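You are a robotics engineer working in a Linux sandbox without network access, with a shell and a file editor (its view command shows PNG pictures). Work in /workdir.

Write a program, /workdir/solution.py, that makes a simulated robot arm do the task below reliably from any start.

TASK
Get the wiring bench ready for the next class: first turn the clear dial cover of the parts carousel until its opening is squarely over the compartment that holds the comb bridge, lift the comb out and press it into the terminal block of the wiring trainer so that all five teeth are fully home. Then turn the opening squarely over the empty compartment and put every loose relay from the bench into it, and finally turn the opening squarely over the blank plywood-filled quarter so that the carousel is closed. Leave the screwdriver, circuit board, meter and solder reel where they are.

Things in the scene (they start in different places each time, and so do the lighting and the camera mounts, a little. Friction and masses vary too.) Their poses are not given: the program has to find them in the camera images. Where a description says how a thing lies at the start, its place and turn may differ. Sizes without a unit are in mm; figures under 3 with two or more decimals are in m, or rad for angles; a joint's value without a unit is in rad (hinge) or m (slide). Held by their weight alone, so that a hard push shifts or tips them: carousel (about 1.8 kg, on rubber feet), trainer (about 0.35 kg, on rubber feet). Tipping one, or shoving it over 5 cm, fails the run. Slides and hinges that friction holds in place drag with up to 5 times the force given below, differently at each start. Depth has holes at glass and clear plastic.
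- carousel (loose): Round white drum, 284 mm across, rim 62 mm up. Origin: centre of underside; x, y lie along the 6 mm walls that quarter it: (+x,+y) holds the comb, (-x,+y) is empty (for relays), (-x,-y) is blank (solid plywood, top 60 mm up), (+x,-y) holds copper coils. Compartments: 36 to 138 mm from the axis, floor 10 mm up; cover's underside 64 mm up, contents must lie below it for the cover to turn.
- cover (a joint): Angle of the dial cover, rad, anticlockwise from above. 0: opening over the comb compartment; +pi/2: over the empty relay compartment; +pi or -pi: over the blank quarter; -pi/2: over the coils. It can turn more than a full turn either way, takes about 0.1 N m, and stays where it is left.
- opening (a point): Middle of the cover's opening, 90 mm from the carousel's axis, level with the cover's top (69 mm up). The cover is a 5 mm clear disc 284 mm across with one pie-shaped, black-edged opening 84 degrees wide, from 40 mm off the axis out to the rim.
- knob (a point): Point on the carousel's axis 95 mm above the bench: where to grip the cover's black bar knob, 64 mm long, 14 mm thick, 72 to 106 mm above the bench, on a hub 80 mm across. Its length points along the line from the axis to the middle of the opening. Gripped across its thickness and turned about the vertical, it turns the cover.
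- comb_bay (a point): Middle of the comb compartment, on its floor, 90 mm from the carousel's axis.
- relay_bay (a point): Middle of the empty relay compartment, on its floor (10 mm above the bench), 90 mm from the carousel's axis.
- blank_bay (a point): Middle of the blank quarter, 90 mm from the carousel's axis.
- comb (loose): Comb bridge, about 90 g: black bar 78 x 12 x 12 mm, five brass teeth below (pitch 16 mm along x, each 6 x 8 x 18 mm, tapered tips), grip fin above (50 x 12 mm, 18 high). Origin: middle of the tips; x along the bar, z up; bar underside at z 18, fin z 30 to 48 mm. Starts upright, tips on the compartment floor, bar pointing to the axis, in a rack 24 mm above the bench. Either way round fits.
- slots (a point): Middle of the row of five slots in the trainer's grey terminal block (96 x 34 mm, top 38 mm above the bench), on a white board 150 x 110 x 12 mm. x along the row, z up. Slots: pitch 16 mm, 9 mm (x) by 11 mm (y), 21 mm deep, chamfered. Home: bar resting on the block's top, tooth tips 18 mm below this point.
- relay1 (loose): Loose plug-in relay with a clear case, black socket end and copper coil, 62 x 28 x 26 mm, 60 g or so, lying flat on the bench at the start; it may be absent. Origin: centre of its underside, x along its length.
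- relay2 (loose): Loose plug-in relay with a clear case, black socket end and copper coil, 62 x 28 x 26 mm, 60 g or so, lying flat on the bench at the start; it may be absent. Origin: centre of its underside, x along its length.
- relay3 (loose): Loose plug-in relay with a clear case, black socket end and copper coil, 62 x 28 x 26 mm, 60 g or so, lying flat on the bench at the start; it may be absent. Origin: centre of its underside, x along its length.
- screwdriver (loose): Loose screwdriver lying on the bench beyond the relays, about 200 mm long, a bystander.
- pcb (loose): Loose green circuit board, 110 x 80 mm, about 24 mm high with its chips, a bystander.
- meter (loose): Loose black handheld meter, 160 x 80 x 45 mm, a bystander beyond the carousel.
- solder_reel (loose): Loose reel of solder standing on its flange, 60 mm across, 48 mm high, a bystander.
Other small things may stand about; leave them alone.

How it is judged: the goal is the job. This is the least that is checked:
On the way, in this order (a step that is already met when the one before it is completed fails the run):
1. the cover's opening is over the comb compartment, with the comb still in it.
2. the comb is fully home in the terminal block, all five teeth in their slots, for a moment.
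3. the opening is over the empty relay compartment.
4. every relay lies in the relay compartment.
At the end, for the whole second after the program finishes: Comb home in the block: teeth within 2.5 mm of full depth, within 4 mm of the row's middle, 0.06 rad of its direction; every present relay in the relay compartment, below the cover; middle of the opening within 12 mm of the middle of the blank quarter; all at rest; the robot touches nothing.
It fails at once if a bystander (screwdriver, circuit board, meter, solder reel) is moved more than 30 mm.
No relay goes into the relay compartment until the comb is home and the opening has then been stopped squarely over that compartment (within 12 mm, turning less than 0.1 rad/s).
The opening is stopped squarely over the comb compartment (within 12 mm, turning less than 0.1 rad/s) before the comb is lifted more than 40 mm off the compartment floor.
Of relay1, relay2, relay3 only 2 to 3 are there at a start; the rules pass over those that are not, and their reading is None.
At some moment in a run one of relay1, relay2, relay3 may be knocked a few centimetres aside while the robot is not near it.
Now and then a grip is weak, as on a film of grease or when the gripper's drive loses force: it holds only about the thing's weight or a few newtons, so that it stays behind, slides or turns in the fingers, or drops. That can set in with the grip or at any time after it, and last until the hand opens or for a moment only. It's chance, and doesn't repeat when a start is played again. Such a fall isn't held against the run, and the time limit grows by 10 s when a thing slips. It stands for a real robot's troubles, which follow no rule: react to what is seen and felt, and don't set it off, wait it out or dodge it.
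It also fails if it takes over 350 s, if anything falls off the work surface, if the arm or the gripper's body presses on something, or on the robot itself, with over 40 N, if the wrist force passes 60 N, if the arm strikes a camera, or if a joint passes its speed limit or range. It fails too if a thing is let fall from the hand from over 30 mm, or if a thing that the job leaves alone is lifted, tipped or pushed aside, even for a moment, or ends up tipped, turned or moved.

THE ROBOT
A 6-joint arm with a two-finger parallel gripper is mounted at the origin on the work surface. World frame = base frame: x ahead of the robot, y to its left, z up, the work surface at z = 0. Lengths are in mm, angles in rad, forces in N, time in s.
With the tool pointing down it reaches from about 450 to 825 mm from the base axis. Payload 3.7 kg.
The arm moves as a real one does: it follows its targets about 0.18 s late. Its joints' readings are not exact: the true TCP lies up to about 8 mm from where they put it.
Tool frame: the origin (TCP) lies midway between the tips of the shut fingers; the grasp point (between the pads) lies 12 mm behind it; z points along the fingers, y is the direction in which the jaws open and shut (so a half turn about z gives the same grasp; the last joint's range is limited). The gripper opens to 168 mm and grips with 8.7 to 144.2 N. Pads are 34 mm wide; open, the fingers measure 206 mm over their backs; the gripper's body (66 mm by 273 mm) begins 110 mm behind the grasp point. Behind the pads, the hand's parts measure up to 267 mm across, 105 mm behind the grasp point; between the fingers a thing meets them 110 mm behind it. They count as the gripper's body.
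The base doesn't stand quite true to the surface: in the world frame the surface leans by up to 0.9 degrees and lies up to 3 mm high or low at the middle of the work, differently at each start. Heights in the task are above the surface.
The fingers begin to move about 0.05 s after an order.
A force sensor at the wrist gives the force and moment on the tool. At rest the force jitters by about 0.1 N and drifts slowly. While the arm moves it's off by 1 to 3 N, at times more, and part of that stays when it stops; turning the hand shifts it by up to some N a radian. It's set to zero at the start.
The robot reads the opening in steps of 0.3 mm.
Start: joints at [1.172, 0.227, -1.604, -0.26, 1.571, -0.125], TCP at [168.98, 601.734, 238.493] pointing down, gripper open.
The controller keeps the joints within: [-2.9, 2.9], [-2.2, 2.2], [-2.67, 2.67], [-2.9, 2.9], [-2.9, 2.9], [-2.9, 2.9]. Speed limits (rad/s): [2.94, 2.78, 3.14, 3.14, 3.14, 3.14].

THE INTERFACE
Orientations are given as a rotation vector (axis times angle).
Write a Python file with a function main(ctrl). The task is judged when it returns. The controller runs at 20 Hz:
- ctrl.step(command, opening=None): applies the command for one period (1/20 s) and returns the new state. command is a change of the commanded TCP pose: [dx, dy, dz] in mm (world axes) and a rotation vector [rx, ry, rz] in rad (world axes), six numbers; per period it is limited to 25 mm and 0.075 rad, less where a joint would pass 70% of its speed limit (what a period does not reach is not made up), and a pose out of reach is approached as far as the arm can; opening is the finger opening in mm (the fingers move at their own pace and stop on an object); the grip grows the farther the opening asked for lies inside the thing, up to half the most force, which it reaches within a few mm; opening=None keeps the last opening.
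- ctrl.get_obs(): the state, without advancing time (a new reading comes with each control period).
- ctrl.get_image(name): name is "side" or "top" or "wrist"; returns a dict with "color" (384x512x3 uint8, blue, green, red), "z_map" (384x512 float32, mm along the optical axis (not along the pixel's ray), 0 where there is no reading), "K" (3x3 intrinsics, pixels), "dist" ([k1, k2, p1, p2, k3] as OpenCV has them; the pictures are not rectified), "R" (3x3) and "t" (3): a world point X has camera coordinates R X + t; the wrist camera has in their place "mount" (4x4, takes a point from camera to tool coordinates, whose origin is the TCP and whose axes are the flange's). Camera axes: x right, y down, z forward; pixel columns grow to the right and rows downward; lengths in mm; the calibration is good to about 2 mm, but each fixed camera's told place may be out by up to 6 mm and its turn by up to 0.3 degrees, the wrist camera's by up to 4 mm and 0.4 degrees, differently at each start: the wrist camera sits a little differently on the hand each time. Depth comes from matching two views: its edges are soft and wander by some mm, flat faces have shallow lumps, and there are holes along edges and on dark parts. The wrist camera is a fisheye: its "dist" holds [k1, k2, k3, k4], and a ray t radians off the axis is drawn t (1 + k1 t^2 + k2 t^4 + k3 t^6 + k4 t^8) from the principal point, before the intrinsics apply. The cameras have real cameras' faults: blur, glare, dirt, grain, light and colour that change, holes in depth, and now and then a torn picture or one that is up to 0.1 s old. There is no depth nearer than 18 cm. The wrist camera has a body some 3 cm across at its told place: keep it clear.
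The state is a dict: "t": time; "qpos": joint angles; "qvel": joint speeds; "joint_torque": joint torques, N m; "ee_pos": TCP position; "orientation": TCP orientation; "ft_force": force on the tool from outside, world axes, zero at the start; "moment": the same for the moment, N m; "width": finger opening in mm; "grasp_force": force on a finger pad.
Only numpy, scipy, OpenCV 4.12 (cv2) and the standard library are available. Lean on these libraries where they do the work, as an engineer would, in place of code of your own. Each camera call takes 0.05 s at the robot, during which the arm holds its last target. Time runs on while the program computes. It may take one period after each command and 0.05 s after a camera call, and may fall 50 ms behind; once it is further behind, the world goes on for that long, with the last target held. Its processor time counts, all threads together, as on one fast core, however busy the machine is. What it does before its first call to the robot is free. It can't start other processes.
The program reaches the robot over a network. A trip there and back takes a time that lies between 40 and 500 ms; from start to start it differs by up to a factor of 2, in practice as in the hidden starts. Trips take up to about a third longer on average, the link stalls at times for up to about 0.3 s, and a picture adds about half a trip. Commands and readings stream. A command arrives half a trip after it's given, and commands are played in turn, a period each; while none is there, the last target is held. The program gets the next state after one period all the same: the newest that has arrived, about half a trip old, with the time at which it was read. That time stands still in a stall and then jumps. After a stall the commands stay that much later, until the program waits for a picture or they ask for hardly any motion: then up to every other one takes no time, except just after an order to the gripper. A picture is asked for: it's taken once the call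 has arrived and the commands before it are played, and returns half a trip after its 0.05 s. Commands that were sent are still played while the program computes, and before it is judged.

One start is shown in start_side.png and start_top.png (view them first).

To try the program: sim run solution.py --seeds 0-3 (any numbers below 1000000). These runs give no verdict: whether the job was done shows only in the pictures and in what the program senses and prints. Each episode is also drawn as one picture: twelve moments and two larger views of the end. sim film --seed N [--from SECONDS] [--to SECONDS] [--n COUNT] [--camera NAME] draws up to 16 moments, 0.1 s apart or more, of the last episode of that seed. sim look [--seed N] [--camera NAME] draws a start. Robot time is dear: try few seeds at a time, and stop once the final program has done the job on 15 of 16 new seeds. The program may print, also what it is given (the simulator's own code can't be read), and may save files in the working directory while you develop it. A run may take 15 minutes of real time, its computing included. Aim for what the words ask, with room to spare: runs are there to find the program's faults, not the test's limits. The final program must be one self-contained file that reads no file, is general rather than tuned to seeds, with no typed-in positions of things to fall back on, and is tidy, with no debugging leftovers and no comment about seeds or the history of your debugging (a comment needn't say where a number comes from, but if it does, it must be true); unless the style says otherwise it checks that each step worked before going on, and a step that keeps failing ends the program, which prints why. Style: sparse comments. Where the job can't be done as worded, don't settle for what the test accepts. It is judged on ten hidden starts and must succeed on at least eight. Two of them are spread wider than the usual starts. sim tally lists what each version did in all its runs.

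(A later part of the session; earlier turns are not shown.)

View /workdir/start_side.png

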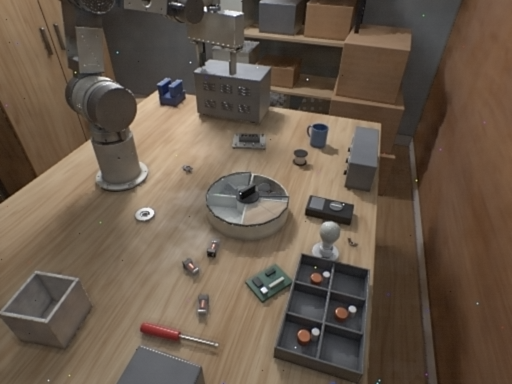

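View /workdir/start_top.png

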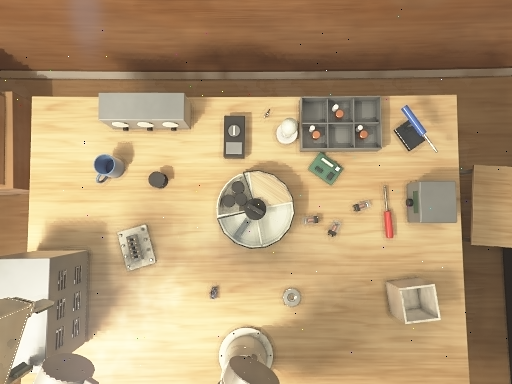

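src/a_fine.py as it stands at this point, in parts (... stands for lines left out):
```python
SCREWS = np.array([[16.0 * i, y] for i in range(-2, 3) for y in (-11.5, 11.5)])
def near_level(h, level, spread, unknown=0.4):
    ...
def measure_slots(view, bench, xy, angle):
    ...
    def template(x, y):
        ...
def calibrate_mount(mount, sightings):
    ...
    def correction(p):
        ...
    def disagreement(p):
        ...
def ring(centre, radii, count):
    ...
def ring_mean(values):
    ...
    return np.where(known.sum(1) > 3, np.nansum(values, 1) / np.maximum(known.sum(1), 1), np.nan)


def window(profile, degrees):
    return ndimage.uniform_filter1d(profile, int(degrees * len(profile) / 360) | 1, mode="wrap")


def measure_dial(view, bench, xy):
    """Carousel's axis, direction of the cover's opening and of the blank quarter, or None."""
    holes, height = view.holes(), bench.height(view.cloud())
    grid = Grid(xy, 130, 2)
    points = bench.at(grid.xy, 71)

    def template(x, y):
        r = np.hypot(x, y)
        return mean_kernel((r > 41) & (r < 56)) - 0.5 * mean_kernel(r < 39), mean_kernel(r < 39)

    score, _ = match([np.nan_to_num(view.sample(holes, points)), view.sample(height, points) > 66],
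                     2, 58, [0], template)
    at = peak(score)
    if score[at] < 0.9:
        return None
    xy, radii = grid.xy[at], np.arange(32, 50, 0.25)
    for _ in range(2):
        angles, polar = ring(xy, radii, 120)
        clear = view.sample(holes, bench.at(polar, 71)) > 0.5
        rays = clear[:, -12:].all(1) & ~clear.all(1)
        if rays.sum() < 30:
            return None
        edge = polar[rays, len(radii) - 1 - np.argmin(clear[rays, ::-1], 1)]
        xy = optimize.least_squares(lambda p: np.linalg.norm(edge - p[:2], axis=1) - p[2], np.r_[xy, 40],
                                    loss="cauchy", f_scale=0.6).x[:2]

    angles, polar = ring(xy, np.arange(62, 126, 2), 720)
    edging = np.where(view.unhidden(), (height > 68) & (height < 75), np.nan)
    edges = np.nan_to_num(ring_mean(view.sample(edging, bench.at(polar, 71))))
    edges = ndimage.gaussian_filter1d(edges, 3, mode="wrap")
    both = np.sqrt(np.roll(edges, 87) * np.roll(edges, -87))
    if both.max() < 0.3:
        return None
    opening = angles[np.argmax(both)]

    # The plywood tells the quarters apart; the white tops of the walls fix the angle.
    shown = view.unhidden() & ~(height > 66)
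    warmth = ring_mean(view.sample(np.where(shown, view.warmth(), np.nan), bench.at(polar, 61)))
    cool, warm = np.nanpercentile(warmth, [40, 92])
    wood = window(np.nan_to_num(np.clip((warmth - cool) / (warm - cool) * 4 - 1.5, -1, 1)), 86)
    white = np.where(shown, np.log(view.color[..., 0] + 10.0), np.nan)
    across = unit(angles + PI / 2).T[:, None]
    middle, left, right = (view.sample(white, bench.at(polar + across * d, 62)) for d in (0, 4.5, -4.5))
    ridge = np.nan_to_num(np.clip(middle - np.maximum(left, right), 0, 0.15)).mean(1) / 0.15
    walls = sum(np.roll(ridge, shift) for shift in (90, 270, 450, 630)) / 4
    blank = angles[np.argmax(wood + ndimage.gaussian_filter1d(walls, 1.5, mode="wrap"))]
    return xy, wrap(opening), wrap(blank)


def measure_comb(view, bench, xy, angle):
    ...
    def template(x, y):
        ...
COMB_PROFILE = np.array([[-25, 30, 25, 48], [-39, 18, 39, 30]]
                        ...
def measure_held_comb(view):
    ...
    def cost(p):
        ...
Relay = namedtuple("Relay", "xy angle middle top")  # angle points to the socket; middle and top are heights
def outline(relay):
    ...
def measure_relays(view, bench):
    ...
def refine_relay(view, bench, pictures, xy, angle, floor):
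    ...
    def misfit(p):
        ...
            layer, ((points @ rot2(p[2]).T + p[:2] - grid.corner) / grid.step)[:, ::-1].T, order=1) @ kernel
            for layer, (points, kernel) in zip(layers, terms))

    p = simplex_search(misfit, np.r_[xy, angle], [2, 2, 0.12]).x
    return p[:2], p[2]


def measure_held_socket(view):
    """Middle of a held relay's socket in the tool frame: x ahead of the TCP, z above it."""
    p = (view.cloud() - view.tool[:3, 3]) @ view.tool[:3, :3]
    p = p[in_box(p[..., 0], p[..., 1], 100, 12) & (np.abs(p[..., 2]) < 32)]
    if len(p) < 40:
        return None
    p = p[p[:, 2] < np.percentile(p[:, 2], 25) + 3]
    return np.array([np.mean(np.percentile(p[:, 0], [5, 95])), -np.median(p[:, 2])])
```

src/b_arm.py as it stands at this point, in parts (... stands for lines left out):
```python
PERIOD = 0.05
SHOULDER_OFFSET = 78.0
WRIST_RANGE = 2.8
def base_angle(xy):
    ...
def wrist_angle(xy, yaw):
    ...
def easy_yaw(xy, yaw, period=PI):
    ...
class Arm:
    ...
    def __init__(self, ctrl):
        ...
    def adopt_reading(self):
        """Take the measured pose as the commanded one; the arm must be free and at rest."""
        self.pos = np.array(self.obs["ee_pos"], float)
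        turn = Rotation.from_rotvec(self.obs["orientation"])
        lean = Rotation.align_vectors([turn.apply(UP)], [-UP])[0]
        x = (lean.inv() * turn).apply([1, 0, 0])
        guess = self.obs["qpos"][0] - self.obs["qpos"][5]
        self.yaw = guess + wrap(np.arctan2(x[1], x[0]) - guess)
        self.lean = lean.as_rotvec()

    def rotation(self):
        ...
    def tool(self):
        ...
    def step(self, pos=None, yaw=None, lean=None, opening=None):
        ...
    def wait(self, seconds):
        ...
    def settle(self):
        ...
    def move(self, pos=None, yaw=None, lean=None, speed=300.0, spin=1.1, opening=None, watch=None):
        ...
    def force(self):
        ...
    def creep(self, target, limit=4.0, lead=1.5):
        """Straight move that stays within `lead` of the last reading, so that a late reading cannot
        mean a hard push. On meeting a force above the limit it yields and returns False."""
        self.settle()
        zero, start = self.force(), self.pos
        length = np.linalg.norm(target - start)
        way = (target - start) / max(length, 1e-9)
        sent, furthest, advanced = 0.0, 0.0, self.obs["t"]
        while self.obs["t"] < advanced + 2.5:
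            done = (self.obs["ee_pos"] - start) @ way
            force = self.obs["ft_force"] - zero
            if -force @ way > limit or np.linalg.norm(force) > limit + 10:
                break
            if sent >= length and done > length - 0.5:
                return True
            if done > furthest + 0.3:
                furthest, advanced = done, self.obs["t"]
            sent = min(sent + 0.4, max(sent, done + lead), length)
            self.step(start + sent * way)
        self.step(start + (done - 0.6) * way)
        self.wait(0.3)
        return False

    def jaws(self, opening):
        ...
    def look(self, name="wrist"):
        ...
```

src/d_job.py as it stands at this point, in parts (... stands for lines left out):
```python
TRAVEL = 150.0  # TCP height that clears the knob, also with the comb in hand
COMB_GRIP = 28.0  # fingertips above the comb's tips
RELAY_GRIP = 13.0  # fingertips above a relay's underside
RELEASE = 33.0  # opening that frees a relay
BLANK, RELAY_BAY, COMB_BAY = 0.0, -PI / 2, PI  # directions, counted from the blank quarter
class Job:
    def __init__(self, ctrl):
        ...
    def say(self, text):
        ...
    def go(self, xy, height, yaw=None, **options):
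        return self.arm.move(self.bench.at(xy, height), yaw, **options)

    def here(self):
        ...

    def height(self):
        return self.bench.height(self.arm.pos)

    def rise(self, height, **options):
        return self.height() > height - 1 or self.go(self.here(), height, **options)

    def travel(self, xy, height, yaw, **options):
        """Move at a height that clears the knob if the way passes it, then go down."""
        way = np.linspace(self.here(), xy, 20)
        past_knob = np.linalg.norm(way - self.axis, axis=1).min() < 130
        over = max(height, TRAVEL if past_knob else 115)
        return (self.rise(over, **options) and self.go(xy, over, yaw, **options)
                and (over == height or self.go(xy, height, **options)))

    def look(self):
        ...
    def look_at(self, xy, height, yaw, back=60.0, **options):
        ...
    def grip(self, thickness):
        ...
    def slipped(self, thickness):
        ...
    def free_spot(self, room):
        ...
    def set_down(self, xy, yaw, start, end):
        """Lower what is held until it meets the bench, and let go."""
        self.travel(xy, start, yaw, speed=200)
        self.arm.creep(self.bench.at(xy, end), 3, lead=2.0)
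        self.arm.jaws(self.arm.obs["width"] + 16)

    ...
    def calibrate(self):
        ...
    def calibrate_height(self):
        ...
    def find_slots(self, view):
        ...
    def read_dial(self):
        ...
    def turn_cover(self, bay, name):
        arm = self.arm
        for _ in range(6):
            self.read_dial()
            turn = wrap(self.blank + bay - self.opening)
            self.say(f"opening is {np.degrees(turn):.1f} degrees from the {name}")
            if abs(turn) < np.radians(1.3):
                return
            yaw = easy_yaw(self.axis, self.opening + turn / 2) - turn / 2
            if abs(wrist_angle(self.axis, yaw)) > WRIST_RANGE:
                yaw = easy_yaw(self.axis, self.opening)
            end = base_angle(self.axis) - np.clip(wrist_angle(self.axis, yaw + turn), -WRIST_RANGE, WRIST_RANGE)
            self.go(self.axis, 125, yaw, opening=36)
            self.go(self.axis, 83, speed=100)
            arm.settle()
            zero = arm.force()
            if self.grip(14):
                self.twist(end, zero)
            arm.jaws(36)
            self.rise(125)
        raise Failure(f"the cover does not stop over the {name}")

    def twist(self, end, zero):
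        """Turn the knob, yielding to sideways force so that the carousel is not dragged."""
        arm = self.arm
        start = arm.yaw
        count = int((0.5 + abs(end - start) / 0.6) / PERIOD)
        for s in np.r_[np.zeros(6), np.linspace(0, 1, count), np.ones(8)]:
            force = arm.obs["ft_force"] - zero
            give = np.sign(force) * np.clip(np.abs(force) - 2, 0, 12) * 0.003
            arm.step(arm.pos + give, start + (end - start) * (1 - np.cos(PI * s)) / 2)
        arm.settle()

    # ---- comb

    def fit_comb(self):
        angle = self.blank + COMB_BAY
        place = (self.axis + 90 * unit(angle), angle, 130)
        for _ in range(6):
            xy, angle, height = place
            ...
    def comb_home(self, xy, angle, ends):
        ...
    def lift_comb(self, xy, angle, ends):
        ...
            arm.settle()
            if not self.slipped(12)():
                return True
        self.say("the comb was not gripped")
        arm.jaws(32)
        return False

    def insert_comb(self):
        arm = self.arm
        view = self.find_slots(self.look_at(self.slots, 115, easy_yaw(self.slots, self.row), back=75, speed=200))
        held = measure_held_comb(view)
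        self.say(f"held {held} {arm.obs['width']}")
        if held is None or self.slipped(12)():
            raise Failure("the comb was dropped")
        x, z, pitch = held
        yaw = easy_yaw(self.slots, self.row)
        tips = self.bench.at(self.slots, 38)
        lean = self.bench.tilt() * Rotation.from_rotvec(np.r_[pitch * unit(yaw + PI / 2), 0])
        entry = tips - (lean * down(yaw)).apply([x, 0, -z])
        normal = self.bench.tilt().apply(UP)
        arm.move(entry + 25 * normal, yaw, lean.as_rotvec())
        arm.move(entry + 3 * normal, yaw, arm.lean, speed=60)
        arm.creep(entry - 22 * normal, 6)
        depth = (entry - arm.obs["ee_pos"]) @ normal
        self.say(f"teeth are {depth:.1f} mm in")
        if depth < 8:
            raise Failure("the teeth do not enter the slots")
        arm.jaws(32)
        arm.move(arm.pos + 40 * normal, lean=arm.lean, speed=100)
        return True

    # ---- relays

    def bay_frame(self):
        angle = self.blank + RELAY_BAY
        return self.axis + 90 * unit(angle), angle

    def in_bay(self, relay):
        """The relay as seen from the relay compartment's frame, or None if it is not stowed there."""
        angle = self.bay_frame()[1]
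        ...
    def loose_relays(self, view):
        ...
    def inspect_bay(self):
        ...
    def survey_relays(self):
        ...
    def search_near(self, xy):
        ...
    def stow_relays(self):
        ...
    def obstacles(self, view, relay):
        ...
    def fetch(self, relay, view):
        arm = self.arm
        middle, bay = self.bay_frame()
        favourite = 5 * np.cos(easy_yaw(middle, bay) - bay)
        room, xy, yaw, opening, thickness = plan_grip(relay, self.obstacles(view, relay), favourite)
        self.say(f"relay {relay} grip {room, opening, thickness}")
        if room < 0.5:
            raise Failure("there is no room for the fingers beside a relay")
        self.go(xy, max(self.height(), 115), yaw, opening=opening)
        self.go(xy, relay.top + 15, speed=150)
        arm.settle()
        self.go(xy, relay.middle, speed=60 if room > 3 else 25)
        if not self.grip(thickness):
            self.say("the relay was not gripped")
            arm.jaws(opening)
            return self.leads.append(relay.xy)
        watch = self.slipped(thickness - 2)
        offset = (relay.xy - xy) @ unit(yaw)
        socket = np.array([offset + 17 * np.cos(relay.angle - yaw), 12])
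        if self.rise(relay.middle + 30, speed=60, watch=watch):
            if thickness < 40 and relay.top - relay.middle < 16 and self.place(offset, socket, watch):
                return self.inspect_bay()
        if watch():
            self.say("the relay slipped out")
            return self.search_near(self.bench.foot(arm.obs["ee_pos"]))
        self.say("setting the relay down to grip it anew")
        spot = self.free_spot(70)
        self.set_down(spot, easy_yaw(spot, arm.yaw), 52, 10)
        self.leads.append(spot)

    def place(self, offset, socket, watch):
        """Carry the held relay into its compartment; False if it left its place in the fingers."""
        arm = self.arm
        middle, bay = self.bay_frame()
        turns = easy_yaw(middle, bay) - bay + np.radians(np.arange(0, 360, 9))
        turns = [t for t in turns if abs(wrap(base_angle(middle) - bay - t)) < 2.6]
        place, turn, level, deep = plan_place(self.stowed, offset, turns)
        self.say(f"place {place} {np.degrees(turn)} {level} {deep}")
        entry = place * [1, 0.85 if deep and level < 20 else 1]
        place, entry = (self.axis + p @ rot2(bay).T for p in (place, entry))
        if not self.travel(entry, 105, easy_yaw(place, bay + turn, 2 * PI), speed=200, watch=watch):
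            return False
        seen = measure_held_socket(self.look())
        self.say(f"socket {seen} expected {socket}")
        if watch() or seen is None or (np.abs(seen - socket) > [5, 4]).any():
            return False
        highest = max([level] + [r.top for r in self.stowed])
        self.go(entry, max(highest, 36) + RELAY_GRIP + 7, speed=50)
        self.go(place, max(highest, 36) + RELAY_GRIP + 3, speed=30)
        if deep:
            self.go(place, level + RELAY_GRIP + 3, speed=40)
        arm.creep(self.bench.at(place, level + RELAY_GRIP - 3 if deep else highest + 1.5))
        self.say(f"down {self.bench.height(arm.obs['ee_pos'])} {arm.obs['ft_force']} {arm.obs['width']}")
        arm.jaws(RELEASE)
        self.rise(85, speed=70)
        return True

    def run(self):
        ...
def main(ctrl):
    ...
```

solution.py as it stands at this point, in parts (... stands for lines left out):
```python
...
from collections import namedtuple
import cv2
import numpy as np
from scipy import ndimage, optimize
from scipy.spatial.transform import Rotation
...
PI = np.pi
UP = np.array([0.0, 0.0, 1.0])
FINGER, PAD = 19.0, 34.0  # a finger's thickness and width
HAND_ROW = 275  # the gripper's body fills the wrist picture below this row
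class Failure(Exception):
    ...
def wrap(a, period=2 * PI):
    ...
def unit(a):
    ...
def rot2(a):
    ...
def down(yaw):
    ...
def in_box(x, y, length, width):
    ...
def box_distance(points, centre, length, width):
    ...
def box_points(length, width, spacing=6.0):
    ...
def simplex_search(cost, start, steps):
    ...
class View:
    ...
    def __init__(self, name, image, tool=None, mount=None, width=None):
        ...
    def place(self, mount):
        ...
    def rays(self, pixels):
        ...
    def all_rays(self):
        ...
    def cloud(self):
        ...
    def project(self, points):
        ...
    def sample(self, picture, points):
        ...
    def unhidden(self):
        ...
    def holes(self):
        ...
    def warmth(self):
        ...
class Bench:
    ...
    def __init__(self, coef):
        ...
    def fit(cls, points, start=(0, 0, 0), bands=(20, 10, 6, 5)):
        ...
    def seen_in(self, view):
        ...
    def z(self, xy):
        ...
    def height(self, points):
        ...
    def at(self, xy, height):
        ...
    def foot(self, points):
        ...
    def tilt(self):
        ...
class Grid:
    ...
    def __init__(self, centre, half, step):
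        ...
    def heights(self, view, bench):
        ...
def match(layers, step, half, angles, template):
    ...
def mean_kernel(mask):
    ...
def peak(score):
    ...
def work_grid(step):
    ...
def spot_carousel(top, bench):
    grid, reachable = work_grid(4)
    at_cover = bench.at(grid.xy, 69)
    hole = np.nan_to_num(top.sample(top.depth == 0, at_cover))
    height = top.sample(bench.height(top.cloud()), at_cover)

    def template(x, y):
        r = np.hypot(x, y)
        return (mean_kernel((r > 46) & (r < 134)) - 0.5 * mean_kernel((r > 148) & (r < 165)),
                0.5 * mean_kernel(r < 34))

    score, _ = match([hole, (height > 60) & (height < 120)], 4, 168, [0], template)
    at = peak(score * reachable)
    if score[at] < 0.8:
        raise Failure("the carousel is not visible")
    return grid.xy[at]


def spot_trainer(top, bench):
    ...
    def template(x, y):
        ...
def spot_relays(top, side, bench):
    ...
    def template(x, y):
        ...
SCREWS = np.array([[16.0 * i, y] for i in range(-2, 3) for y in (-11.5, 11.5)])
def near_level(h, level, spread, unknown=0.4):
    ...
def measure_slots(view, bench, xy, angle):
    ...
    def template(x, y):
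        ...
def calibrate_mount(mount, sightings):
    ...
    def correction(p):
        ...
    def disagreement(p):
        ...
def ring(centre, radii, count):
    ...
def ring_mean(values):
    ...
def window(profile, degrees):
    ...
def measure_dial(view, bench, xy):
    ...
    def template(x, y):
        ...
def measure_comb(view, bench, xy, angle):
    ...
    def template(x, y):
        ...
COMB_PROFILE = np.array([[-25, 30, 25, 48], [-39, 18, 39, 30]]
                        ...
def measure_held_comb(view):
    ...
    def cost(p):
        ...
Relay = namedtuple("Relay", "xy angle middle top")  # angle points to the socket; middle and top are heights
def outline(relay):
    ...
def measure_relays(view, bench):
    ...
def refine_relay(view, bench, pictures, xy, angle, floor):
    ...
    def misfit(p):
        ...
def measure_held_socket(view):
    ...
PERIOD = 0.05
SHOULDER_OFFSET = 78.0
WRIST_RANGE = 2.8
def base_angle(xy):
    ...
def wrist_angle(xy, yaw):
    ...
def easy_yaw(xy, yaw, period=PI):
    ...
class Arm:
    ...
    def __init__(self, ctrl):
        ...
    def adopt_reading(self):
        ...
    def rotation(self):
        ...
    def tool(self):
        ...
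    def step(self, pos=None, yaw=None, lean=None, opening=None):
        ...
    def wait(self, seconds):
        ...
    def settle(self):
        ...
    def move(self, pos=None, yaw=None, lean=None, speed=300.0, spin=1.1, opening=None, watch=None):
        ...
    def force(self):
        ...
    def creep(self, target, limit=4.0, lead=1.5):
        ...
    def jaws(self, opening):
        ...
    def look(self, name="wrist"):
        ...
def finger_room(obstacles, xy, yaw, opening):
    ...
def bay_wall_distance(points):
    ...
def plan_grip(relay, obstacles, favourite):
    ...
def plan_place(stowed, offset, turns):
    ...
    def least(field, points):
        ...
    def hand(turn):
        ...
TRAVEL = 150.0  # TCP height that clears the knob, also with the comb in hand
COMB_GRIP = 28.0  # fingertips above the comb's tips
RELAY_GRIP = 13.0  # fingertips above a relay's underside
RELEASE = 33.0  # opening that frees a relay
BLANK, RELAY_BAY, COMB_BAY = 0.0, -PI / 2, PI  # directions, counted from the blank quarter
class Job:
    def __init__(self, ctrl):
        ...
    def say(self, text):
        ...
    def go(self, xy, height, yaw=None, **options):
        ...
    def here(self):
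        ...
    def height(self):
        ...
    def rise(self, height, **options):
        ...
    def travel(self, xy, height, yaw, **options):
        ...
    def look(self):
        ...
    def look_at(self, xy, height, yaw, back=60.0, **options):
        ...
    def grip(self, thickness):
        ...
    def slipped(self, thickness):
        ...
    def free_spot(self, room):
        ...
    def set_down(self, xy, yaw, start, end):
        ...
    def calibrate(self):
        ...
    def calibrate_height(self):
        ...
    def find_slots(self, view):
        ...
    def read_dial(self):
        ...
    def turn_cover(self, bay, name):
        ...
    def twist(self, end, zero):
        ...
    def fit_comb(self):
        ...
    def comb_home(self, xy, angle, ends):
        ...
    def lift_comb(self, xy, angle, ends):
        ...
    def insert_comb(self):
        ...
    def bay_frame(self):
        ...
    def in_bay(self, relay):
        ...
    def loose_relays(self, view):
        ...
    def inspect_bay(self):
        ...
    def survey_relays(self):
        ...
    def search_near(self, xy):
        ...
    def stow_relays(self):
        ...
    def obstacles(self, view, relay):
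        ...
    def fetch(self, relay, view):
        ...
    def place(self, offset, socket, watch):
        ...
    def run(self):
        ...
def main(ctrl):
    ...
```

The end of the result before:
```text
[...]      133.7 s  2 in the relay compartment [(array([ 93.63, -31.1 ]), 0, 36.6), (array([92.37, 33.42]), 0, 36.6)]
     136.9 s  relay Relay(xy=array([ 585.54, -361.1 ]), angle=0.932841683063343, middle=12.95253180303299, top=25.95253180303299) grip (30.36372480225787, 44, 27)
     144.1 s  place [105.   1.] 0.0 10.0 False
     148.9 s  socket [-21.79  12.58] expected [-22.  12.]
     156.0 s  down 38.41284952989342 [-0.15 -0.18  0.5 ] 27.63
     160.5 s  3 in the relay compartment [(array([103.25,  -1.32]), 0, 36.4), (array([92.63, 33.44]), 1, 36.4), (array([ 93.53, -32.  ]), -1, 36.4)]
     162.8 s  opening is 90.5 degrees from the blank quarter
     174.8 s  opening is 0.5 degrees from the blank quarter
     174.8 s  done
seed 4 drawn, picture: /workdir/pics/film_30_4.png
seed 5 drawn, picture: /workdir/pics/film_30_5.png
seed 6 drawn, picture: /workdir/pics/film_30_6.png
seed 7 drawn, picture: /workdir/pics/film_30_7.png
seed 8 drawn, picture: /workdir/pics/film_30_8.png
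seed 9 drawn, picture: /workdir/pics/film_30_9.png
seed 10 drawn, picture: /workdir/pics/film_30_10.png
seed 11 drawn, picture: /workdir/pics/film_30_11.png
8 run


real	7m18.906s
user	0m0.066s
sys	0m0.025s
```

```bash
cd /workdir; python3 - <<'E'
exec(open('lib.py').read())
for s in range(4,12): peaks(s,17)
for s in range(1,12):
    V,L=load(s); g=L[:,14]; lab,n=ndimage.label(g>0.05); out=[]
    for i in range(1,n+1):
        m=np.where(lab==i)[0]
        if len(m)>6:
            gg=g[m[3:-3]] if len(m)>8 else g[m]; low=m[3:-3][gg<60] if len(m)>8 else m
            out.append(f"{L[m[0],0]:.0f}-{L[m[-1],0]:.0f} w{np.median(L[m,13]):.0f}"+(f" LOW {np.median(g[low]):.1f}N {L[low[0],0]:.1f}-{L[low[-1],0]:.1f}" if len(low)>2 else ''))
    print(s,'; '.join(out))
I=[]
for s,t in((8,128.1),(9,141.2),(11,97.3),(11,123.5)):
    V,L=load(s); v=min(V,key=lambda v:abs(v.t-t)); I.append(cv2.resize(v.color[170:310,186:326],(420,420)))
    p=(v.cloud()-v.tool[:3,3])@v.tool[:3,:3]; p=p[in_box(p[...,0],p[...,1],100,12)&(np.abs(p[...,2])<40)]
    I.append(scatter(p[:,[0,2]]*[1,-1],((-35,35),(-35,35)),6))
cv2.imwrite('m.png',tile(I,4))
E
```

View /workdir/m.png

```text
4 23.1 9 [-12.4  -5.9  20.6] [427. 271.  37.]
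4 141.1 2 [-2.7  1.7 17. ] [611. -57.  19.]
4 183.9 14 [-15.9   0.9  17.5] [556.  30.  80.]
5 25.9 4 [-9.6 -7.9 17.2] [475. 365.  37.]
5 26.1 3 [-8.  -6.6 15.5] [475. 365.  37.]
5 40.6 12 [-15.   -1.4  18.3] [541.  55.  78.]
5 121.7 6 [-5.9  0.6 22.3] [483. -28.  17.]
5 198.3 1 [ 22.3  -3.3 -13.4] [540.  57.  78.]
5 200.6 30 [-28.2  -1.5  30.5] [540.  57.  78.]
6 24.6 2 [-9.1 -6.9 15.7] [443. 359.  38.]
7 23.6 3 [-10.1  -6.6  18.3] [400. 302.  38.]
7 193.3 2 [-8.9 -3.9 14.4] [529.   8.  79.]
8 23.5 1 [-7.1 -6.1 15.5] [368. 402.  34.]
8 132.1 84 [-5.6 -2.2 34.7] [556.  65.  23.]
9 78.1 1 [17.7 -8.8 -6.4] [613. -11.  76.]
9 164.4 1 [-16.3 -11.3   5.6] [612.  -9.  75.]
9 166.4 1 [-11.7  -3.6  12.7] [612. -10.  75.]
11 21.8 8 [-12.2  -3.9  21.7] [408. 226.  29.]
11 103.6 67 [-5.2  2.4 20.6] [ 587. -155.   19.]
1 24-25 w0 LOW 7.9N 24.3-24.9; 34-40 w14; 52-71 w12; 82-87 w14; 107-122 w28; 136-152 w28; 170-175 w14
2 23-24 w0 LOW 5.4N 23.4-24.0; 34-40 w14; 52-72 w12; 84-89 w14; 109-122 w28; 136-151 w28; 165-180 w28
3 25-26 w0 LOW 11.4N 25.0-25.5; 36-41 w14; 51-69 w12; 81-86 w14; 105-120 w28; 134-147 w28; 162-177 w28
4 23-24 w0 LOW 9.2N 22.9-23.4; 34-41 w14; 51-69 w12; 81-86 w14; 102-114 w28; 128-141 w28; 155-171 w28; 182-187 w14
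5 26-26 w0 LOW 7.2N 25.7-26.2; 38-43 w14; 54-74 w12; 85-90 w14; 107-122 w28; 137-151 w28; 167-183 w28; 198-203 w14
6 24-25 w0 LOW 1.7N 24.7-24.8; 35-41 w14; 51-66 w12; 76-82 w14; 97-109 w28; 122-122 w28 LOW 1.4N 121.7-122.2; 130-143 w28; 156-157 w28 LOW 7.3N 156.4-156.5; 165-180 w28; 190-195 w14
7 23-24 w0 LOW 3.9N 23.4-23.9; 35-39 w14; 48-49 w12 LOW 2.4N 48.6-49.0; 56-57 w12 LOW 7.1N 56.6-57.1; 65-81 w12; 92-97 w14; 112-125 w28; 138-151 w28; 164-180 w28; 190-195 w14
8 23-24 w0 LOW 5.4N 23.3-23.7; 32-39 w14; 49-65 w12; 76-80 w14; 95-107 w28; 121-136 w28 LOW 7.6N 122.8-122.9; 149-164 w28; 178-183 w14
9 24-25 w0 LOW 3.8N 24.0-24.5; 34-39 w14; 48-65 w12; 78-83 w14; 97-98 w28 LOW 12.7N 97.5-98.0; 107-120 w28; 133-149 w28 LOW 8.5N 136.2-136.3; 164-169 w14
10 22-23 w0 LOW 2.9N 22.0-22.4; 32-39 w14; 51-67 w12; 80-85 w14; 99-112 w28; 124-137 w28; 149-163 w28; 173-178 w14
11 22-22 w0 LOW 10.6N 21.7-21.9; 30-34 w14; 44-60 w12; 72-77 w14; 91-105 w28; 117-129 w28; 142-156 w28; 166-171 w14
```

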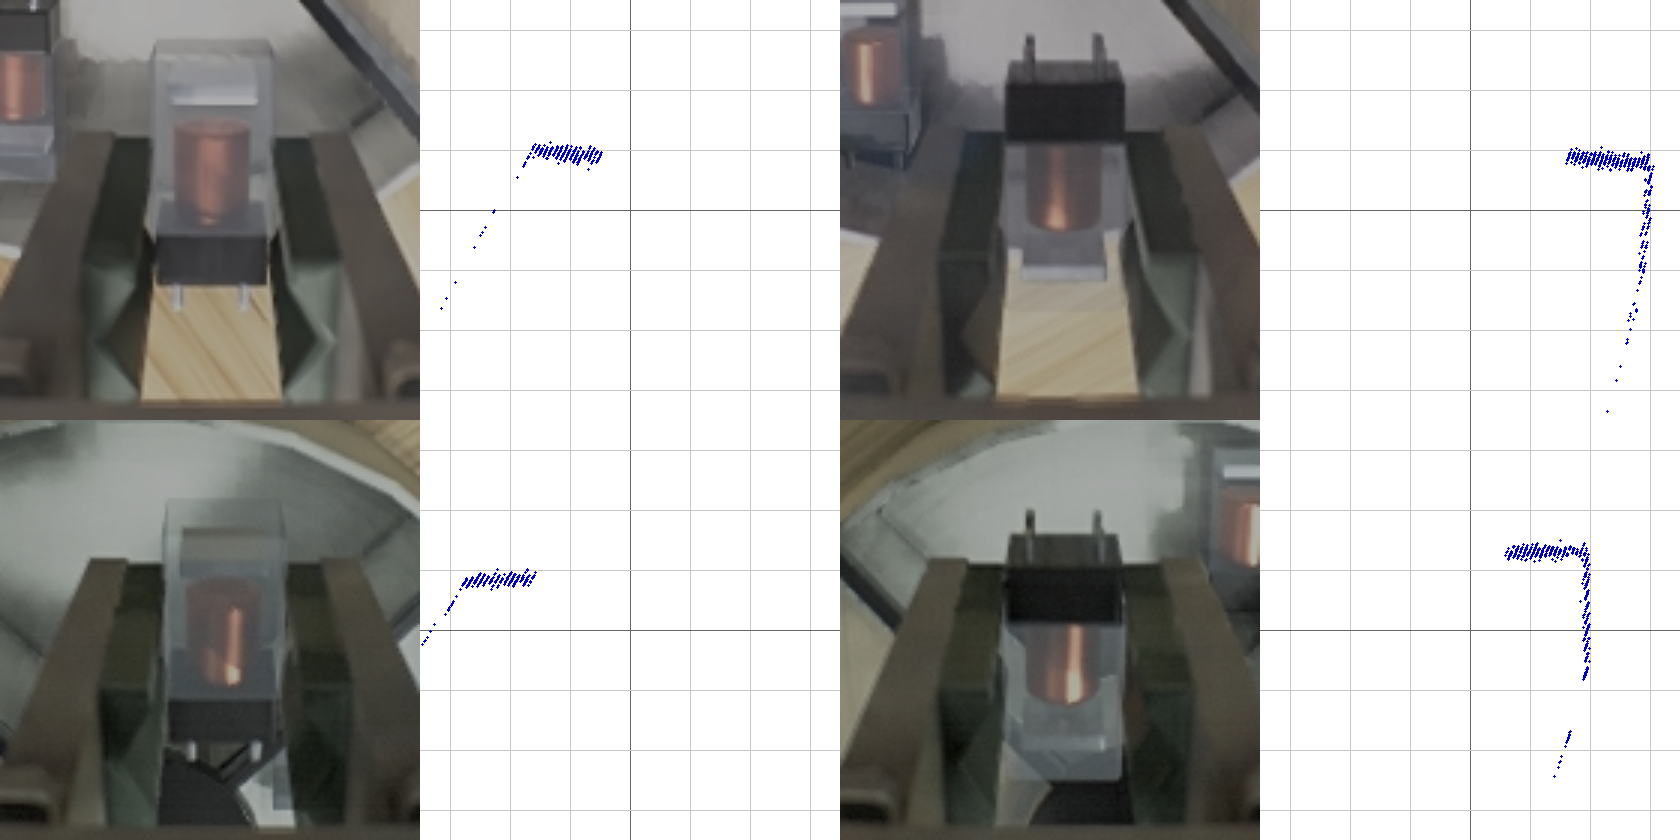

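```bash
cd /workdir; python3 - <<'E'
exec(open('lib.py').read())
V,L=load(5)
for r in L[(L[:,0]>196.5)&(L[:,0]<204)][::3]: print(r[0].round(2),r[1:4].round(2),r[4:7].round(2),r[7:10].round(1),r[10:16].round(2))
for v in V:
    if v.name=='wrist' and 105<v.width<115:
        r=measure_dial(v,v.b,v.job['axis']); print(round(v.t),r[0],np.degrees(r[1:]),np.degrees(np.arctan2(v.tool[1,0],v.tool[0,0])).round(),v.tool[:3,3].round(),v.b.coef)
for s in range(1,12):
    V,L=load(s); o=[]
    m=(np.abs(L[:,13]-13.8)<0.4)&(L[:,14]>30); lab,n=ndimage.label(m)
    for i in range(1,n+1):
        k=np.where(lab==i)[0]; o.append(f"{np.linalg.norm(L[k,7:10],axis=1).max():.0f}N d={(L[k[-1],4:7]-L[k[0],4:7]).round(1)} M={np.abs(L[k,12]).max():.2f}")
    print(s,o)
E
```

```text
196.53 [540.3   56.38  94.19] [540.38  56.79  77.84] [ 0.4 -0.6  0.6] [-0.05 -0.04 -0.02 35.92  0.   -1.87]
196.68 [539.82  56.6   84.24] [540.38  56.79  77.84] [ 0.2  0.1 -1.1] [-0.06 -0.04 -0.02 35.92  0.   -1.87]
196.82 [539.91  56.72  79.01] [540.38  56.79  77.84] [ 0.2 -0.4 -0.5] [-0.06 -0.04 -0.02 35.92  0.   -1.87]
196.97 [540.46  56.72  78.38] [540.38  56.79  77.84] [ 0.2 -0.5 -0. ] [-0.05 -0.03 -0.01 35.92  0.   -1.87]
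197.13 [540.72  56.72  78.52] [540.38  56.79  77.84] [-0.1 -0.4  0.1] [-0.05 -0.03 -0.01 35.92  0.   -1.87]
197.29 [540.54  56.73  78.15] [540.38  56.79  77.84] [ 0.1 -0.4  0. ] [-0.05 -0.03 -0.01 35.92  0.   -1.87]
197.46 [540.43  56.74  77.93] [540.38  56.79  77.84] [ 0.2 -0.4 -0.1] [-0.06 -0.03 -0.01 35.92  0.   -1.87]
197.57 [540.41  56.74  77.89] [540.38  56.79  77.84] [ 0.  -0.5 -0. ] [-0.05 -0.02 -0.02 35.92  0.   -1.87]
197.65 [540.4   56.74  77.87] [540.38  56.79  77.84] [-0.1 -0.3  0.1] [-0.06 -0.02 -0.02 35.92  0.   -1.87]
197.87 [540.39  56.74  77.84] [540.38  56.79  77.84] [ 0.  -0.5  0. ] [-0.05 -0.02 -0.02 35.92  0.   -1.87]
197.96 [540.38  56.74  77.84] [540.38  56.79  77.84] [-0.1 -0.5 -0.1] [-0.05 -0.03 -0.01 35.92  0.   -1.87]
198.16 [540.38  56.74  77.83] [540.38  56.79  77.84] [-0.  -0.3 -0.2] [-0.05 -0.03 -0.02 33.46  0.   -1.87]
198.35 [540.41  56.69  77.84] [540.38  56.79  77.84] [ 1.6 -0.6 -0.1] [-0.12 -0.34 -0.03 13.82 72.1  -1.87]
198.51 [540.41  56.69  77.84] [540.38  56.79  77.84] [ 1.5 -0.8 -0.1] [-0.12 -0.39 -0.02 13.82 72.1  -1.87]
198.64 [540.41  56.69  77.84] [540.38  56.79  77.84] [ 1.6 -0.6 -0. ] [-0.11 -0.38 -0.03 13.82 72.1  -1.87]
198.79 [540.41  56.69  77.84] [540.38  56.79  77.84] [ 1.4 -0.7 -0. ] [-0.11 -0.38 -0.03 13.82 72.1  -1.87]
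198.88 [540.41  56.69  77.84] [540.38  56.79  77.84] [ 1.7 -0.8 -0. ] [-0.11 -0.39 -0.03 13.82 72.1  -1.87]
199.08 [540.41  56.69  77.84] [540.38  56.79  77.84] [ 1.6 -0.7 -0.2] [-0.11 -0.39 -0.02 13.82 72.1  -1.85]
199.22 [540.41  56.69  77.84] [540.38  56.79  77.84] [ 1.5 -0.6 -0.2] [-0.11 -0.39 -0.03 13.82 72.1  -1.82]
199.38 [540.41  56.69  77.84] [540.38  56.79  77.84] [ 1.6 -0.7 -0.2] [-0.11 -0.39 -0.03 13.82 72.1  -1.77]
199.55 [540.41  56.69  77.84] [540.38  56.79  77.84] [ 1.9 -0.3 -0.1] [-0.07 -0.38 -0.49 13.82 72.12 -1.7 ]
199.69 [540.4   56.69  77.84] [540.38  56.79  77.84] [ 0.3 -0.3  1.1] [-0.03  0.03 -0.51 13.82 72.12 -1.61]
199.69 [540.4   56.69  77.84] [540.38  56.79  77.84] [ 0.3 -0.3  1.1] [-0.03  0.03 -0.51 13.82 72.12 -1.52]
199.98 [540.36  56.7   77.81] [540.36  56.79  77.86] [-6.8  0.3  6.4] [ 0.19  1.98 -0.48 13.82 72.12 -1.41]
200.15 [540.32  56.71  77.79] [540.3   56.79  77.91] [-11.1   0.7  11.2] [ 0.27  3.11 -0.47 13.82 72.12 -1.3 ]
200.28 [540.28  56.72  77.77] [540.21  56.79  78.01] [-14.2  -0.8  15.2] [ 0.13  3.97 -0.48 13.82 72.12 -1.18]
200.42 [540.23  56.73  77.75] [540.1   56.79  78.11] [-19.    0.1  21.3] [ 0.04  5.38 -0.46 13.82 72.12 -1.06]
200.61 [540.14  56.72  77.7 ] [539.99  56.79  78.22] [-28.   -1.7  30.7] [-0.16  7.66 -0.44 13.82 72.12 -0.94]
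200.72 [540.05  56.7   77.7 ] [539.89  56.79  78.33] [-27.1  -1.8  30. ] [-0.13  7.67 -0.45 13.82 72.12 -0.82]
200.89 [539.89  56.66  77.71] [539.78  56.79  78.44] [-26.4  -1.7  29.3] [-0.2   7.41 -0.45 13.82 72.12 -0.71]
201.0 [539.79  56.62  77.72] [539.67  56.79  78.55] [-24.9  -1.6  26.6] [-0.27  7.03 -0.44 13.82 72.12 -0.6 ]
201.18 [539.61  56.54  77.74] [539.56  56.79  78.65] [-21.5  -1.8  23.6] [-0.38  6.18 -0.46 13.82 72.11 -0.51]
201.36 [539.46  56.44  77.75] [539.45  56.79  78.76] [-18.6  -2.4  19.1] [-0.54  5.27 -0.45 13.82 72.11 -0.43]
201.46 [539.39  56.38  77.77] [539.35  56.78  78.87] [-16.7  -3.6  16.9] [-0.66  4.67 -0.46 13.82 72.11 -0.37]
201.65 [539.25  56.26  77.79] [539.24  56.77  78.98] [-11.8  -4.   11.7] [-0.81  3.34 -0.48 13.82 72.11 -0.33]
201.76 [539.18  56.19  77.8 ] [539.16  56.75  79.05] [-8.6 -3.9  7.7] [-0.91  2.5  -0.49 13.82 72.11 -0.3 ]
201.92 [539.1   56.1   77.83] [539.11  56.74  79.08] [-3.9 -4.6  2.6] [-1.06  1.19 -0.5  13.82 72.11 -0.29]
202.06 [539.03  56.03  77.85] [539.11  56.72  79.09] [ 0.9 -5.5 -2.3] [-1.21 -0.07 -0.49 13.82 72.12 -0.29]
202.06 [539.03  56.03  77.85] [539.11  56.69  79.08] [ 0.9 -5.5 -2.3] [-1.21 -0.07 -0.49 13.82 72.12 -0.29]
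202.41 [538.75  56.05  77.88] [539.12  56.68  79.07] [ 5.  -2.3 -7.5] [-0.62 -1.29 -0.5  13.82 72.12 -0.29]
202.52 [538.66  56.08  77.88] [539.12  56.68  79.07] [ 4.7 -2.5 -7.8] [-0.6  -1.28 -0.48 13.82 72.11 -0.29]
202.67 [538.6   56.1   77.88] [539.12  56.68  79.07] [ 4.6 -2.5 -7.9] [-0.58 -1.27 -0.49 13.82 72.12 -0.29]
202.84 [538.6   56.1   77.88] [539.12  56.68  79.07] [ 4.8 -2.5 -8.1] [-0.59 -1.33 -0.49 13.82 72.12 -0.29]
203.0 [538.59  56.1   77.88] [539.12  56.68  79.07] [ 4.7 -2.3 -8.1] [-0.6  -1.33 -0.48 13.82 72.11 -0.29]
203.15 [538.6   56.1   77.88] [539.12  56.68  79.07] [ 4.8 -2.5 -7.9] [-0.6  -1.32 -0.49 13.82 72.11 -0.29]
203.27 [538.6   56.1   77.88] [539.12  56.68  79.07] [ 4.9 -2.6 -8. ] [-0.6  -1.33 -0.49 13.82 72.11 -0.29]
203.45 [538.88  56.69  78.47] [539.12  56.68  79.07] [ 0.2 -0.4  0.1] [-0.04 -0.04 -0.01 32.24  0.   -0.29]
203.6 [539.02  56.74  78.88] [539.12  56.67  79.19] [ 0.2 -0.4  0.3] [-0.04 -0.05 -0.01 35.92  0.   -0.29]
203.75 [539.01  56.77  78.94] [539.21  56.5   87.2 ] [ 0.3 -0.3  0.1] [-0.04 -0.05 -0.01 35.92  0.   -0.29]
203.87 [539.    56.78  78.95] [539.42  56.11 105.93] [ 0.2 -0.2 -0. ] [-0.04 -0.06 -0.   35.92  0.   -0.29]
31 [540.298  57.105] [ 51.5 -17. ] 83.0 [540.   9. 188.] [-0.011  0.021 -0.268]
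47 [539.271  57.53 ] [162.5 -17. ] -17.0 [499.  66. 191.] [-0.011  0.02  -0.355]
82 [539.019  57.041] [162.5 -17. ] -42.0 [509.  86. 189.] [-0.012  0.019 -0.376]
94 [539.545  57.835] [-107.5  -16.5] 73.0 [528.  10. 188.] [-0.011  0.021 -0.353]
Traceback (most recent call last):
  File "<stdin>", line 6, in <module>
TypeError: 'NoneType' object is not subscriptable
```

```bash
cd /workdir; python3 - <<'E'
s=open('src/a_fine.py').read()
s=s.replace('''def measure_dial(view, bench, xy):
    """Carousel's axis, direction of the cover's opening and of the blank quarter, or None."""
    holes, height = view.holes(), bench.height(view.cloud())
    grid = Grid(xy, 130, 2)''','''def measure_hub(view, bench, xy):
    """The carousel's axis from the hub's edge against the clear cover, or None."""
    holes, height = view.holes(), bench.height(view.cloud())
    grid = Grid(xy, 110, 2)''')
s=s.replace('''    if score[at] < 0.9:
        return None
    xy, radii''','''    if score[at] < 0.8:
        return None
    xy, radii''')
s=s.replace('''        angles, polar = ring(xy, radii, 120)''','''        polar = ring(xy, radii, 120)[1]''')
s=s.replace('''lambda p: np.linalg.norm(edge - p[:2], axis=1) - p[2], np.r_[xy, 40],
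                                    loss="cauchy", f_scale=0.6).x[:2]

''','''lambda p: np.linalg.norm(edge - p, axis=1) - 40, xy,
                                    loss="cauchy", f_scale=0.8).x
    return xy


def measure_dial(view, bench, xy):
    """Carousel's axis, direction of the cover's opening and of the blank quarter, or None."""
    xy = measure_hub(view, bench, xy)
    if xy is None:
        return None
    height = bench.height(view.cloud())
''')
i=s.index("def measure_held_socket")
s=s[:i]+'''def measure_held_socket(view):
    """Top of a held relay's socket: x ahead of the TCP, z above it, and its slope; or None."""
    p = (view.cloud() - view.tool[:3, 3]) @ view.tool[:3, :3] * [1, 1, -1]
    p = p[in_box(p[..., 0], p[..., 1], 100, 12) & (np.abs(p[..., 2] - 12) < 22)]
    if len(p) < 40:
        return None
    p = p[p[:, 2] > np.percentile(p[:, 2], 75) - 3]
    x = np.mean(np.percentile(p[:, 0], [5, 95]))
    p = p[np.abs(p[:, 0] - x) < 4.5]
    if len(p) < 20:
        return None
    slope, z = np.polyfit(p[:, 0] - x, p[:, 2], 1)
    return x, z, slope
'''
open('src/a_fine.py','w').write(s)

s=open('src/b_arm.py').read()
s=s.replace("zero, start = self.force(), self.pos","zero, start = np.clip(self.force(), self.idle_force - 3, self.idle_force + 3), self.pos")
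s=s.replace('''        self.lean = lean.as_rotvec()
''','''        self.lean = lean.as_rotvec()
        self.idle_force = np.array(self.obs["ft_force"])
''')
open('src/b_arm.py','w').write(s)

s=open('src/d_job.py').read()
s=s.replace('''        return self.arm.move(self.bench.at(xy, height), yaw, **options)
''','''        """Move square to the bench; too close to the base for that, tip the fingers towards it."""
        tip = np.clip((400 - np.linalg.norm(xy)) / 313, 0, 0.2)
        lean = self.arm.level + np.r_[tip * unit(base_angle(xy) + PI / 2), 0]
        return self.arm.move(self.bench.at(xy, height), yaw, lean, **options)
''')
s=s.replace("def travel(self, xy, height, yaw, **options):","def travel(self, xy, height, yaw, opening=None, **options):")
s=s.replace("self.go(xy, over, yaw, **options)","self.go(xy, over, yaw, opening=opening, **options)")
s=s.replace('''        self.travel(xy, start, yaw, speed=200)
''','''        self.travel(xy, start, yaw, speed=200)
        self.look()
''')
s=s.replace('''            self.go(self.axis, 125, yaw, opening=36)
            self.go(self.axis, 83, speed=100)
''','''            self.go(self.axis - 20 * unit(yaw), 120, yaw, opening=130)
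            hub = measure_hub(self.look(), self.bench, self.axis)
            self.say(f"hub {hub - self.axis if hub is not None else None}")
            if hub is not None and np.linalg.norm(hub - self.axis) < 5:
                self.axis = hub
            self.go(self.axis, 116, opening=40)
            self.go(self.axis, 83, speed=100)
''')
s=s.replace("            arm.jaws(36)\n","            arm.jaws(40)\n")
i=s.index("        start = arm.yaw\n"); j=s.index("    # ---- comb")
s=s[:i]+'''        start, progress = arm.yaw, 0.0
        duration = 0.5 + abs(end - start) / 0.6
        while progress < 1.1:
            force = arm.obs["ft_force"] - zero
            size = np.linalg.norm(force)
            if size > 40:
                break
            progress += PERIOD / duration * np.clip(1.6 - size / 12, 0.15, 1)
            give = np.sign(force) * np.clip(np.abs(force) - 2, 0, 20) * 0.003
            arm.step(arm.pos + give, start + (end - start) * (1 - np.cos(PI * min(progress, 1))) / 2)
        arm.settle()

'''+s[j:]
i=s.index("    def insert_comb"); j=s.index("    # ---- relays")
s=s[:i]+'''    def insert_comb(self):
        arm = self.arm
        for nudge in ((0, 0), (0, 0), (1.8, 0), (-1.8, 0), (0, 1.8), (0, -1.8)):
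            view = self.look_at(self.slots, 118, easy_yaw(self.slots, self.row), back=75, speed=200)
            if self.slipped(12)():
                raise Failure("the comb fell out of the fingers")
            held = measure_held_comb(self.find_slots(view))
            self.say(f"held {held} {arm.obs['width']}")
            if held is None:
                continue
            x, z, pitch = held
            yaw = easy_yaw(self.slots, self.row)
            lean = self.bench.tilt() * Rotation.from_rotvec(np.r_[pitch * unit(yaw + PI / 2), 0])
            entry = self.bench.at(self.slots + rot2(yaw) @ nudge, 38) - (lean * down(yaw)).apply([x, 0, -z])
            normal = self.bench.tilt().apply(UP)
            arm.move(entry + 35 * normal, yaw, lean.as_rotvec())
            arm.move(entry + 5 * normal, yaw, arm.lean, speed=50)
            arm.creep(entry - 22 * normal, 6)
            depth = (entry - arm.obs["ee_pos"]) @ normal
            self.say(f"teeth are {depth:.1f} mm in")
            if depth > 8:
                arm.jaws(32)
            arm.move(arm.pos + 35 * normal, lean=arm.lean, speed=80)
            if depth > 8:
                return True
        raise Failure("the teeth do not enter the slots")

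'''+s[j:]
s=s.replace("        socket = np.array([offset + 17 * np.cos(relay.angle - yaw), 12])\n","        socket = 17 * np.cos(relay.angle - yaw)\n")
i=s.index("        seen = measure_held_socket"); j=s.index("        arm.creep(self.bench.at(place, level")
s=s[:i]+'''        seen = measure_held_socket(self.look())
        self.say(f"socket {np.array(seen)} expected {socket + offset}")
        if watch() or seen is None:
            return False
        x, z, slope = seen
        hang = 25 - z + slope * socket + 31 * abs(slope)
        if abs(x - socket - offset) > 5 or abs(slope) > 0.25 or hang > 27:
            return False
        hang = max(hang, RELAY_GRIP)
        highest = max([level] + [r.top for r in self.stowed])
        self.go(entry, max(highest, 36) + hang + 7, speed=50)
        self.go(place, max(highest, 36) + hang + 3, speed=30)
        if deep:
            self.go(place, level + hang + 3.5, speed=40)
'''+s[j:]
open('src/d_job.py','w').write(s)
E
python3 - <<'E'
exec(open('lib.py').read())
I=[]
for s in range(1,12):
    V,L=load(s)
    for v in V:
        if v.name=='wrist' and 105<v.width<115:
            r=measure_dial(v,v.b,v.job['axis'])
            if r is None: print(s,v.t,measure_hub(v,v.b,v.job['axis'])); I+=[v.color,hcol(v,v.b)]
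        if v.name=='wrist' and 25<v.width<30: print(s,np.array(measure_held_socket(v)))
if I: cv2.imwrite('m.png',tile(I[:8],4))
E
```

View /workdir/m.png

```text
1 [12.829 12.993  0.022]
1 [12.619 12.808  0.012]
2 [-23.321  12.912  -0.002]
2 [12.724 12.836 -0.031]
2 [13.815 12.84  -0.012]
3 [13.694 13.04  -0.016]
3 [13.431 12.724  0.034]
3 [13.082 12.833  0.017]
4 [13.487 12.795  0.012]
4 [13.599 12.791 -0.017]
4 [-22.222  13.064  -0.012]
5 [23.492 12.703  0.005]
5 [-11.712  12.807   0.027]
5 155.55 None
5 156.825 [535.365  30.152]
5 [-12.469  12.757   0.012]
5 187.2083 [525.371  27.32 ]
5 188.6083 None
6 [12.843 13.535 -0.022]
6 [-21.255  12.52    0.01 ]
6 [-22.925  12.399  -0.021]
7 [18.203 13.032 -0.005]
7 [13.796 12.71   0.018]
7 [-21.215  12.863   0.023]
8 [22.548 12.732  0.011]
8 [-10.751   9.386  -0.087]
8 [-11.766  12.623  -0.018]
8 167.7333 [562.682 142.944]
8 168.925 [561.732 143.115]
9 [-11.263  12.508  -0.026]
9 [23.386  8.228 -0.065]
10 [13.266 13.906 -0.026]
10 [-21.879  13.078  -0.03 ]
10 [12.954 12.721 -0.016]
11 [-21.625   8.38    0.025]
11 [13.122 13.029  0.03 ]
11 [-21.786  12.612  -0.038]
```

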